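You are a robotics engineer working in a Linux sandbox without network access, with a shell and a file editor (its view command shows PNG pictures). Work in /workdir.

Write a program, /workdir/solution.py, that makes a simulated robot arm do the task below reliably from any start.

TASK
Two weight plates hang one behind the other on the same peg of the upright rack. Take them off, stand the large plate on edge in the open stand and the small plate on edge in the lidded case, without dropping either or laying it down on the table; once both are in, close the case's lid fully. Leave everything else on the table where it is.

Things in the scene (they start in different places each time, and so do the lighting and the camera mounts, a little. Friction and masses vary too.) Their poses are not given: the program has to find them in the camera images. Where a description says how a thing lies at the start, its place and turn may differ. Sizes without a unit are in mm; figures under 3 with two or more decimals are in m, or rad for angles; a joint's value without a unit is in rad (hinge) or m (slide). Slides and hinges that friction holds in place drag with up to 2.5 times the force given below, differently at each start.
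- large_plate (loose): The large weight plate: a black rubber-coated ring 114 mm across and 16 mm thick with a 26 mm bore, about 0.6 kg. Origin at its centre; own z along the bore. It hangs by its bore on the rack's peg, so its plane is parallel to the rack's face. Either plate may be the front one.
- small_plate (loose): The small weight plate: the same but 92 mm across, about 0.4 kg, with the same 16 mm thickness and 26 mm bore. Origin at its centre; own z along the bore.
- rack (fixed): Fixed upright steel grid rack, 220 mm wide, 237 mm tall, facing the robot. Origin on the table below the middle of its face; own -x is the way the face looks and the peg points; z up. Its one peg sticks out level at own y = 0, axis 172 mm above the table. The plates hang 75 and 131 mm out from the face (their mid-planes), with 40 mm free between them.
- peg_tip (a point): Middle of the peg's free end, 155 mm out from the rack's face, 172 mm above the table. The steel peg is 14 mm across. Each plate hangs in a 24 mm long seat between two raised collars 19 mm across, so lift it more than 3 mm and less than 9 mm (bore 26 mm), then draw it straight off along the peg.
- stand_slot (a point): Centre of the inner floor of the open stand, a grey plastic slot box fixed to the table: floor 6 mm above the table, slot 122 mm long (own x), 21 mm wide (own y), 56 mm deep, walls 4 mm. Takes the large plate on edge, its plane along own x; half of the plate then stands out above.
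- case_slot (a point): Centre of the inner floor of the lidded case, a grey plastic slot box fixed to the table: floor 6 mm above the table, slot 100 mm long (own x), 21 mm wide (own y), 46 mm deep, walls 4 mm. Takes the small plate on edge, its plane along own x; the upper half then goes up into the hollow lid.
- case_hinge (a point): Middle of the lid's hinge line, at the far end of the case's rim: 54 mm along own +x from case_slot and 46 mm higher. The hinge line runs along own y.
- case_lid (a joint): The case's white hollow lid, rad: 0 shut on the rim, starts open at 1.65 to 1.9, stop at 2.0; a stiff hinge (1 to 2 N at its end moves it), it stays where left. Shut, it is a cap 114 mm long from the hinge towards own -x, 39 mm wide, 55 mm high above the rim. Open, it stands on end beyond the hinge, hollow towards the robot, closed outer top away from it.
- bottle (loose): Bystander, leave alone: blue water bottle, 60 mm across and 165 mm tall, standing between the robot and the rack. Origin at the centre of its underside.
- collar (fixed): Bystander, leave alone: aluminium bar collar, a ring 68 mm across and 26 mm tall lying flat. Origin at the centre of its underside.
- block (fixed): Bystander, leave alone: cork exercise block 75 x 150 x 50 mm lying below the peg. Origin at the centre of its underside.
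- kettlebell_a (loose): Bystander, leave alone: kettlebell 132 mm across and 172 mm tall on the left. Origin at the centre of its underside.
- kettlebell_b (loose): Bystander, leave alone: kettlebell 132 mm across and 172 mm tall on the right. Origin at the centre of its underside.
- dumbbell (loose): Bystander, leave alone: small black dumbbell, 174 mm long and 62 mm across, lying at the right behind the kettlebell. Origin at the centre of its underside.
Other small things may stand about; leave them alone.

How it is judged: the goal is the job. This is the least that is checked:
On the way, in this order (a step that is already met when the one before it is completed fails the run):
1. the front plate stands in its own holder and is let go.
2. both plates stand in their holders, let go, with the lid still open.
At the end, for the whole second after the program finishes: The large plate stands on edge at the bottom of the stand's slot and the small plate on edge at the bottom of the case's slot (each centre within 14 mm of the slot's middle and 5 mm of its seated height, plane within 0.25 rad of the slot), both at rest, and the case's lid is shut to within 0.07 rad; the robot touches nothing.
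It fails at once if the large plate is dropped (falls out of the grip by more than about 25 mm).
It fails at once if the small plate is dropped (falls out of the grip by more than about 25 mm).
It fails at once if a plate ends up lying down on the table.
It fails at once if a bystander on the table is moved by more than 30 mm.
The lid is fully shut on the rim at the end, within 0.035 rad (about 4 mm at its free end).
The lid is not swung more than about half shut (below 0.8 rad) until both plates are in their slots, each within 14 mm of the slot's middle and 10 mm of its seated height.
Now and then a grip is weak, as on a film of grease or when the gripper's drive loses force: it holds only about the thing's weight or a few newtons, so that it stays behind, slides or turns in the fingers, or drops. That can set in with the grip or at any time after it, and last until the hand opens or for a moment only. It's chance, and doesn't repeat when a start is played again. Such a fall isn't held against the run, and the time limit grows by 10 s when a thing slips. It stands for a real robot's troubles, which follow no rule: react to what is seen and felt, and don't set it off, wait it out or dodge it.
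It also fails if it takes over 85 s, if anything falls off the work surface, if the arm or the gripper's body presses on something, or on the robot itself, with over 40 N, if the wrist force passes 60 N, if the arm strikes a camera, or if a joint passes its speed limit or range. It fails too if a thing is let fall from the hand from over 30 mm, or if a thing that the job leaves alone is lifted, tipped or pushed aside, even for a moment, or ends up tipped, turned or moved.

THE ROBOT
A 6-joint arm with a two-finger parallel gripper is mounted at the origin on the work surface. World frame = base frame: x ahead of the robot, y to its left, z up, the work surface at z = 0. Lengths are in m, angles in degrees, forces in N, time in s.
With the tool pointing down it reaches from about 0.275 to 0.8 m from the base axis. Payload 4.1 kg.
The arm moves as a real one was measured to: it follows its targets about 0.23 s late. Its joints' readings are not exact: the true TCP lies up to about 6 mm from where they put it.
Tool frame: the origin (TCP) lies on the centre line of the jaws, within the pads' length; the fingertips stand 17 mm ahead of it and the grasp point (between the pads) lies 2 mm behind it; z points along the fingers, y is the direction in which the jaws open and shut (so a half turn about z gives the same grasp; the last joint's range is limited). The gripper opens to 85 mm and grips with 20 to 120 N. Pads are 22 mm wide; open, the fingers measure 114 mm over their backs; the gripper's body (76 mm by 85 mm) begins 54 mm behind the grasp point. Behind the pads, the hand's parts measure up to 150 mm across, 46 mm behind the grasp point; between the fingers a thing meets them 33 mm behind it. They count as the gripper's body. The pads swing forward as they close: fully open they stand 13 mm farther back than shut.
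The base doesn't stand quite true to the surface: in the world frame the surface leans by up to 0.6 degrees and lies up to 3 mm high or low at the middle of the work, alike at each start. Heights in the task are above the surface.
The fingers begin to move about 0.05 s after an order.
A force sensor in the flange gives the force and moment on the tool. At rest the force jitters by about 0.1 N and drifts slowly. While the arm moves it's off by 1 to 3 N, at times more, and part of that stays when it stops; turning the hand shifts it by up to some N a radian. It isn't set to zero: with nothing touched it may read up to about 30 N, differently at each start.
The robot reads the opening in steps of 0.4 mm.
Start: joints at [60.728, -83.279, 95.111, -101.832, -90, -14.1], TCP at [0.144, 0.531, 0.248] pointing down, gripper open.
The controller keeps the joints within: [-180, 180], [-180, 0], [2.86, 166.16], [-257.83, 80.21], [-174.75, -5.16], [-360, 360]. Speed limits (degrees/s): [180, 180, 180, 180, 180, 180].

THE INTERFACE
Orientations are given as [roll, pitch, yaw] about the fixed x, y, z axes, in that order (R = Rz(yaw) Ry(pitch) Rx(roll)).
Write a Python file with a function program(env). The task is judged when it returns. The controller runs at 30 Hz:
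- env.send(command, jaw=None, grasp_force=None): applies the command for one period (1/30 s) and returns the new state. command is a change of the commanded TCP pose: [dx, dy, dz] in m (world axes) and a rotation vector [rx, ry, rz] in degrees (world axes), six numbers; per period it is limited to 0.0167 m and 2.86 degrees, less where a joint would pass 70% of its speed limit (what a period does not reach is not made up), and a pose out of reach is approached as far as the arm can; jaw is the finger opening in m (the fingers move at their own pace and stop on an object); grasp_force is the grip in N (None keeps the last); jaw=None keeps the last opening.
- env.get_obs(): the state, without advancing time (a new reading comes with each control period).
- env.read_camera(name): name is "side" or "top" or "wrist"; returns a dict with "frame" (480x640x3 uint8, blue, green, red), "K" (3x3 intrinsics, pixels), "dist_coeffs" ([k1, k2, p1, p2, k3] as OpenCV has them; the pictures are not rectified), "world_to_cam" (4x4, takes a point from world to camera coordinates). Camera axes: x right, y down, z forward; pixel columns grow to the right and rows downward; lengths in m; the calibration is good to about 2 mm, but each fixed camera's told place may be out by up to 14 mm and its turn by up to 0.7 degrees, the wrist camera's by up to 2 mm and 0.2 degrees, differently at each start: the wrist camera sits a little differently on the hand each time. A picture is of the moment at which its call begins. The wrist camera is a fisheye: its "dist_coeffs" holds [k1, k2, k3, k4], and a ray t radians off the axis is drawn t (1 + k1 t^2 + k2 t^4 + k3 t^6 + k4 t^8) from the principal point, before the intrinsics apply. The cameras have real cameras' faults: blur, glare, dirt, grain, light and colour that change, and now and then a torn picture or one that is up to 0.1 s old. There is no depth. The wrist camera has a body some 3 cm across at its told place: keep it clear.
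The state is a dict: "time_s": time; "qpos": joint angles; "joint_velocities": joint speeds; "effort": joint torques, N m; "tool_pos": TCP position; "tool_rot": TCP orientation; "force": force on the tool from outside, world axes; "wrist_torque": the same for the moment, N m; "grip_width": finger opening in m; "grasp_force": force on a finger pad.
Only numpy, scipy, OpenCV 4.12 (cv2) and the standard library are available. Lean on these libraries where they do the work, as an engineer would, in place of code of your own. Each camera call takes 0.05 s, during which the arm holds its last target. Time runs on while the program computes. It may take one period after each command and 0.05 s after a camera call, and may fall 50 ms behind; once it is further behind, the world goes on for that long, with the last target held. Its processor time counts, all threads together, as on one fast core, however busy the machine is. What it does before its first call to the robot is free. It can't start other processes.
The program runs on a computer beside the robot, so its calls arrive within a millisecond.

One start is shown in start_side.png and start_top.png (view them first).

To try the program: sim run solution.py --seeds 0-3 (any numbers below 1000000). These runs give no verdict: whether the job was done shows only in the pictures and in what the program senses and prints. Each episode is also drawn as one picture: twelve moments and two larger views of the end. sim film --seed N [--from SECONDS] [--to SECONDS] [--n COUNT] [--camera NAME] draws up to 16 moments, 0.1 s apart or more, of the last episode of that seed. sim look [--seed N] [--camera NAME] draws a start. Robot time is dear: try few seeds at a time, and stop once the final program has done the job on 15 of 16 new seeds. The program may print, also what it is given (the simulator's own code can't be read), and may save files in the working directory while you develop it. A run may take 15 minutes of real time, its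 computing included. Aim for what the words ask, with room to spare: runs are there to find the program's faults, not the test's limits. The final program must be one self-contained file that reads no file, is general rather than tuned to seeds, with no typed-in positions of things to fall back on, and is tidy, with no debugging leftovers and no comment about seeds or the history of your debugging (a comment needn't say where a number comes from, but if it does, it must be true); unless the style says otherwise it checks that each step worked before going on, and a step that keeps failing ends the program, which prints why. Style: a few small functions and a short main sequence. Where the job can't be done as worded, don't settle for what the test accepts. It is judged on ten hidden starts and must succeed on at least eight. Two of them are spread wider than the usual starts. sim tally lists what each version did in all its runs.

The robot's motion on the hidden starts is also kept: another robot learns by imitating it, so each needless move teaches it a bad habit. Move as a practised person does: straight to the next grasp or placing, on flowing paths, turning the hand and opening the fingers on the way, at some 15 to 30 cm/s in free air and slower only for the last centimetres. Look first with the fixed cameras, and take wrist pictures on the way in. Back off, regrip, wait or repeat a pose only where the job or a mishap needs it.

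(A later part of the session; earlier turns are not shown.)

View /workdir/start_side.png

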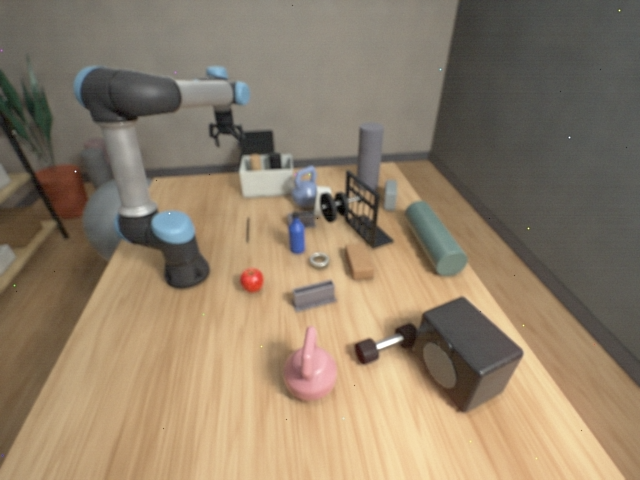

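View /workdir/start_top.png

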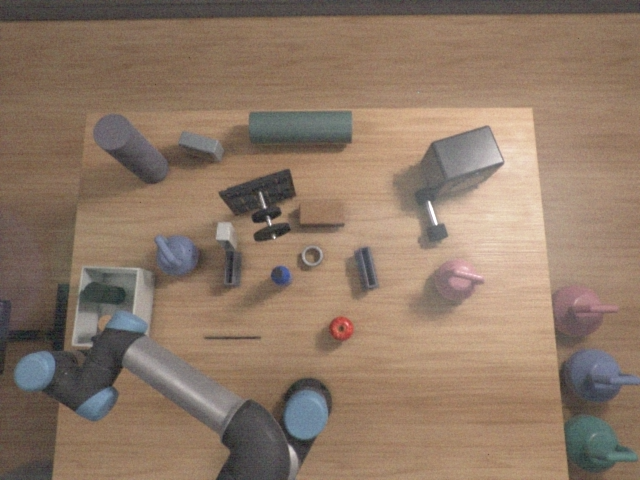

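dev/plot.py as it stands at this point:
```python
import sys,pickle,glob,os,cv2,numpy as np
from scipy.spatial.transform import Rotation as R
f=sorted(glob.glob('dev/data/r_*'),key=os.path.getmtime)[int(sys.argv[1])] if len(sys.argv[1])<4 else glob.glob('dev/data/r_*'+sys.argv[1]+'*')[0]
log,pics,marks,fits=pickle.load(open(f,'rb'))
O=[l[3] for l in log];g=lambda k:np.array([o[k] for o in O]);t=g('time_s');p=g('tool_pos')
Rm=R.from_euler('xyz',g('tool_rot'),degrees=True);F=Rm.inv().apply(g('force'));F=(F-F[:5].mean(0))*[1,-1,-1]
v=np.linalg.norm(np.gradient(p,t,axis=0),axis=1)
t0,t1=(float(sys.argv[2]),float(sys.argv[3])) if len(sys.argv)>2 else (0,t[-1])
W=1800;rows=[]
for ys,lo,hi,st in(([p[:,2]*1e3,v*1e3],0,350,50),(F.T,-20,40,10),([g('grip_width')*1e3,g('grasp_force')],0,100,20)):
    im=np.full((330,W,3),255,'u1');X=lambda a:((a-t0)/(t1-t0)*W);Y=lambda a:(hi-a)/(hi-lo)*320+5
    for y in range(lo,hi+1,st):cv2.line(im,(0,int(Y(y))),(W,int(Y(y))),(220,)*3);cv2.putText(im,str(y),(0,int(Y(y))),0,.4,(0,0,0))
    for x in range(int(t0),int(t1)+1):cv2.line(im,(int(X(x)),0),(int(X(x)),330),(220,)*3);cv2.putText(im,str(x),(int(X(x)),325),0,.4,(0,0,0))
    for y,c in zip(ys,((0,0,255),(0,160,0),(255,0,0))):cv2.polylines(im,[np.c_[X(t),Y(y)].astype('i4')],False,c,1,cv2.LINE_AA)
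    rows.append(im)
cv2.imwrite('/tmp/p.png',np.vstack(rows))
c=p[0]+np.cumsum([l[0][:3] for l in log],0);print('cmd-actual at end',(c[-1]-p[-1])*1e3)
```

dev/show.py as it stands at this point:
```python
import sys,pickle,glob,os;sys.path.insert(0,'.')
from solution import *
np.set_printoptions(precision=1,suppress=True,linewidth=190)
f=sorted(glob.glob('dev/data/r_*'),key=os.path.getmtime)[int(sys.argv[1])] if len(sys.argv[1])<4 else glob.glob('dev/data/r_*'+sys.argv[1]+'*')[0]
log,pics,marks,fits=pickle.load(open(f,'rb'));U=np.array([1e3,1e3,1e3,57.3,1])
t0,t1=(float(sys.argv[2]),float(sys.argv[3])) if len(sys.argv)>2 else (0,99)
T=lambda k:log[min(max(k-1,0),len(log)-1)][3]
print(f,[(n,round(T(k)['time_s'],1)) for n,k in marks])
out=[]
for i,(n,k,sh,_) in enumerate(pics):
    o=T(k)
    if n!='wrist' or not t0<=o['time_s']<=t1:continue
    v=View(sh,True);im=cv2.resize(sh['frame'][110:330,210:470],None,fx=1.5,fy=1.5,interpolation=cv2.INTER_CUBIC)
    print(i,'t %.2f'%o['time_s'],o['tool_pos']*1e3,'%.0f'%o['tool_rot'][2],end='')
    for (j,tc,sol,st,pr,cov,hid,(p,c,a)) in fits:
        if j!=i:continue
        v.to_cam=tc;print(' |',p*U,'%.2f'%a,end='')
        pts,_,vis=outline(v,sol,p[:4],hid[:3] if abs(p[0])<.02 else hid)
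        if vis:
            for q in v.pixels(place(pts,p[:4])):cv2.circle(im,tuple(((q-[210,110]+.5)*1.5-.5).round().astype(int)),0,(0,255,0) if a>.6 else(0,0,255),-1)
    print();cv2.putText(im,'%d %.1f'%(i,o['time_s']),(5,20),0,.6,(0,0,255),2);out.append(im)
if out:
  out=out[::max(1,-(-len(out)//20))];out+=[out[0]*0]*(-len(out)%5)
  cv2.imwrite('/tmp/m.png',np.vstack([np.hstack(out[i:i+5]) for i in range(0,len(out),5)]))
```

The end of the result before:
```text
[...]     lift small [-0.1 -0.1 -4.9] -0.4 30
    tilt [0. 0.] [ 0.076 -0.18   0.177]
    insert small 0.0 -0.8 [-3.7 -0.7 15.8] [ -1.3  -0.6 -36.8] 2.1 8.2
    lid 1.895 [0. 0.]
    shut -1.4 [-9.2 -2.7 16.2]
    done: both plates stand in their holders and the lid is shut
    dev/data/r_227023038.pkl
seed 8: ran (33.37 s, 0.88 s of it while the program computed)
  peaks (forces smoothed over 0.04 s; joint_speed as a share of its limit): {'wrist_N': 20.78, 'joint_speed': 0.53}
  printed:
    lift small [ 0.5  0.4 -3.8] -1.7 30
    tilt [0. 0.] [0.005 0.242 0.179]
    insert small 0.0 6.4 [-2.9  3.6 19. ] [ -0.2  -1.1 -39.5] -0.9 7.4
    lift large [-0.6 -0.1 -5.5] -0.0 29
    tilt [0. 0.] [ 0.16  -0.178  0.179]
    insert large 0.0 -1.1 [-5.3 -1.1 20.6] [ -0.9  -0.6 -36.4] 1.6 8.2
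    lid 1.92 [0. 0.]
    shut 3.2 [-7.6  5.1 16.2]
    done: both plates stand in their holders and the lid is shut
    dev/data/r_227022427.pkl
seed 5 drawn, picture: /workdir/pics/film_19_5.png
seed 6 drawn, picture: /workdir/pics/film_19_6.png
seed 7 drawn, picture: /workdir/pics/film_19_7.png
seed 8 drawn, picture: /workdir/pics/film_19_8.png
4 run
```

```bash
cd /workdir; python3 dev/plot.py 227031816 15 23; python3 dev/show.py 227031816 15 24 | cut -c1-170; cp /tmp/m.png /tmp/m1.png; python3 dev/show.py 227022427 2 12 | cut -c1-170
```

View /tmp/p.png

View /tmp/m.png

```text
cmd-actual at end [-0.17811313 -0.04947091  4.01854314]
dev/data/r_227031816.pkl [('take_plate', 0.9), ('grip_and_lift', 5.6), ('carry_plate', 7.5), ('lower_plate', 10.2), ('take_plate', 13.5), ('grip_and_lift', 16.8), ('grip_
34 t 15.15 [586.1 -35.3 285.1] 80 | [ 674.3 -147.8    7.9  -31.4   -0.8] 1.00
35 t 15.40 [602.7 -84.8 281.8] 66 | [ 673.9 -148.4    7.6  -31.5   -1. ] 0.92
36 t 15.65 [ 609.1 -105.4  266.1] 60 | [ 674.4 -148.2    7.7  -31.3   -0.8] 0.93
37 t 15.90 [ 609.9 -108.7  256.3] 59 | [ 674.3 -148.1    7.6  -31.3   -0.7] 0.96
38 t 16.15 [ 610.1 -109.2  243.4] 59 | [ 674.2 -148.4    7.5  -31.2   -0.7] 0.95
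39 t 16.40 [ 610.2 -109.3  226.7] 59 | [ 674.1 -148.2    7.5  -31.2   -0.7] 0.95
40 t 16.65 [ 610.1 -109.4  214.3] 59 | [ 674.1 -148.3    7.4  -31.2   -0.8] 0.92
41 t 17.13 [ 610.2 -109.4  211. ] 59 | [ -0.9  -2.  -37.6  89.9   0.3] 1.00
42 t 17.75 [ 609.9 -109.4  215.5] 59 | [ -0.8  -2.1 -39.6  90.    0.2] 1.00
43 t 18.00 [ 609.3 -109.   216.1] 59 | [ -0.7  -2.1 -40.6  90.    0.1] 1.00
44 t 18.25 [ 603.  -105.2  216.1] 59 | [ -0.6  -2.1 -41.3  90.    0.1] 1.00
45 t 19.50 [ 601.4 -104.7  211.2] 59 | [  0.5  -3.8 -38.   90.1  -1. ] 0.90
46 t 20.15 [ 600.  -103.8  214.4] 59 | [  0.1  -3.7 -42.5  90.1  -0.9] 0.55
47 t 20.40 [ 599.3 -103.3  214.7] 59 | [  0.1  -3.7 -42.5  90.1  -0.9] 0.52
48 t 20.65 [593.1 -99.5 214.8] 59 | [  0.   -3.7 -42.6  90.1  -0.8] 0.55
49 t 20.90 [582.3 -93.  214.8] 59 | [  0.   -3.7 -42.6  90.1  -0.9] 0.55
50 t 21.15 [570.7 -85.8 214.9] 59 | [ -0.   -3.6 -42.8  90.1  -0.8] 0.55
51 t 21.40 [559.  -78.7 214.9] 59 | [  0.   -3.7 -42.6  90.1  -0.8] 0.55
52 t 21.65 [547.2 -71.5 214.9] 59 | [  0.   -3.7 -42.7  90.1  -0.9] 0.55
53 t 21.90 [535.5 -64.3 214.9] 59 | [  0.   -3.7 -42.5  90.1  -0.9] 0.52
54 t 22.15 [524.3 -57.5 218.6] 60 | [  0.   -3.7 -42.5  90.1  -0.9] 0.55
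55 t 22.40 [516.7 -53.5 247.7] 64 | [  0.   -3.7 -42.5  90.1  -0.9] 0.52
56 t 22.65 [508.7 -66.1 277.7] 73 | [ -0.1  -3.7 -42.3  90.1  -0.9] 0.55
57 t 22.90 [498.1 -97.6 290.1] 86 | [ -0.1  -3.7 -42.2  90.1  -1. ] 0.52
58 t 23.15 [ 488.  -129.1  293.1] 102 | [ -0.   -3.7 -42.5  90.1  -0.9] 0.52
59 t 23.40 [ 478.5 -159.7  293.5] 119 | [ -0.   -3.7 -42.2  90.   -1. ] 0.50 | [ 430.  -296.5   -4.1   12.3   -0.7] 0.92
60 t 23.65 [ 468.9 -190.2  293.5] 136 | [ -0.   -3.6 -42.3  90.1  -0.9] 0.61 | [ 431.2 -292.     6.    12.1   -0.7] 0.85
61 t 23.90 [ 458.5 -221.8  293.5] 153 | [ -0.   -3.6 -43.   90.1  -0.7] 0.67 | [ 430.  -292.4    7.4   12.2   -0.6] 0.89
dev/data/r_227022427.pkl [('take_plate', 1.0), ('grip_and_lift', 5.3), ('carry_plate', 7.2), ('lower_plate', 9.5), ('take_plate', 12.4), ('grip_and_lift', 15.4), ('carry_
3 t 2.05 [251.2 385.2 280. ] 83
4 t 2.30 [285.7 337.7 284.3] 86
5 t 2.55 [321.9 287.9 285. ] 90 | [408.7 196.4   1.2 -15.1  -0.1] 0.97
6 t 2.80 [358.5 237.6 285. ] 94 | [408.4 196.6   2.4 -15.2  -0.2] 0.98
7 t 3.05 [395.6 187.5 285.1] 97 | [408.5 195.9   1.8 -15.1  -0.1] 0.97
8 t 3.30 [433.  137.6 285.2] 100 | [408.1 195.4   1.3 -14.9  -0. ] 0.96
9 t 3.55 [470.5  87.7 285.3] 101 | [408.4 194.5   1.5 -14.9  -0. ] 0.96
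10 t 3.80 [507.9  37.7 285.4] 102
11 t 4.05 [538.1  -3.3 277.8] 103 | [669.8  12.7   5.6  11.7  -0.3] 0.89
12 t 4.27 [546.  -15.  257.5] 103 | [669.3  13.    6.4  11.7  -0.2] 0.81
13 t 4.52 [543.4 -14.7 245.7] 102 | [669.2  13.3   6.8  11.7  -0.2] 0.85
14 t 4.77 [541.5 -13.8 239.3] 102 | [669.1  13.5   6.8  11.8  -0.4] 0.83
15 t 5.02 [541.2 -13.5 224.8] 102 | [669.1  13.7   7.   11.8  -0.4] 0.82
16 t 5.27 [541.  -13.2 213.2] 102 | [669.   13.7   7.4  11.8  -0.4] 0.75
17 t 5.68 [541.1 -13.  210.6] 102 | [ -0.2  -0.8 -37.2  90.    0.3] 0.90
18 t 6.30 [540.6 -12.9 215.5] 102 | [ -0.1  -0.9 -35.5  90.    0.2] 0.97
19 t 6.55 [539.7 -13.1 216. ] 102 | [  0.   -1.  -35.6  90.    0.1] 0.97
20 t 6.80 [532.6 -14.6 216. ] 102 | [  0.   -1.  -35.9  90.    0.1] 0.97
21 t 7.05 [520.2 -17.2 216.1] 102 | [ -0.1  -1.1 -35.9  90.1   0.1] 0.94
22 t 7.30 [506.9 -20.  216.1] 102 | [ -0.2  -1.1 -36.2  90.1   0.1] 0.94
23 t 7.55 [494.5 -22.6 224.6] 104 | [ -0.1  -1.1 -38.6  90.1   0.1] 0.90
24 t 7.80 [485.9 -35.5 256.8] 110 | [ -0.1  -1.1 -38.8  90.1   0.1] 0.87
25 t 8.05 [479.2 -76.6 277.5] 118 | [ -0.2  -1.1 -39.2  90.1   0.1] 0.87
26 t 8.30 [ 472.8 -130.5  282. ] 132 | [ -0.1  -1.1 -39.6  90.1   0.1] 0.87 | [ 462.  -257.4   -2.2  -14.6   -0.3] 0.95
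27 t 8.55 [ 466.7 -188.6  282.7] 148 | [ -0.2  -1.1 -39.5  90.1   0.1] 0.68 | [ 464.6 -264.9   -6.   -13.    -0.1] 0.95
28 t 8.80 [ 463.1 -241.2  272.9] 162 | [ -0.2  -1.1 -39.5  90.1   0.1] 0.00 | [ 461.7 -254.9    2.4  -13.7   -0. ] 0.93 | [ 462.3 -254.8   -2.1  -14.3    0.2] 0.97
29 t 9.05 [ 462.9 -258.1  236.4] 166 | [ -0.2  -1.1 -39.5  90.1   0.1] 0.00 | [ 462.  -254.3   -0.4  -14.4    0.2] 0.98
30 t 9.30 [ 462.5 -257.8  192.7] 166 | [ -0.2  -1.1 -39.5  90.1   0.1] 0.00 | [ 461.7 -254.1   -0.5  -14.5    0. ] 0.96
31 t 9.55 [ 461.7 -255.7  160.5] 166 | [ -0.2  -1.1 -39.5  90.1   0.1] 0.00 | [ 461.7 -254.1   -0.9  -14.5    0.1] 0.96
```

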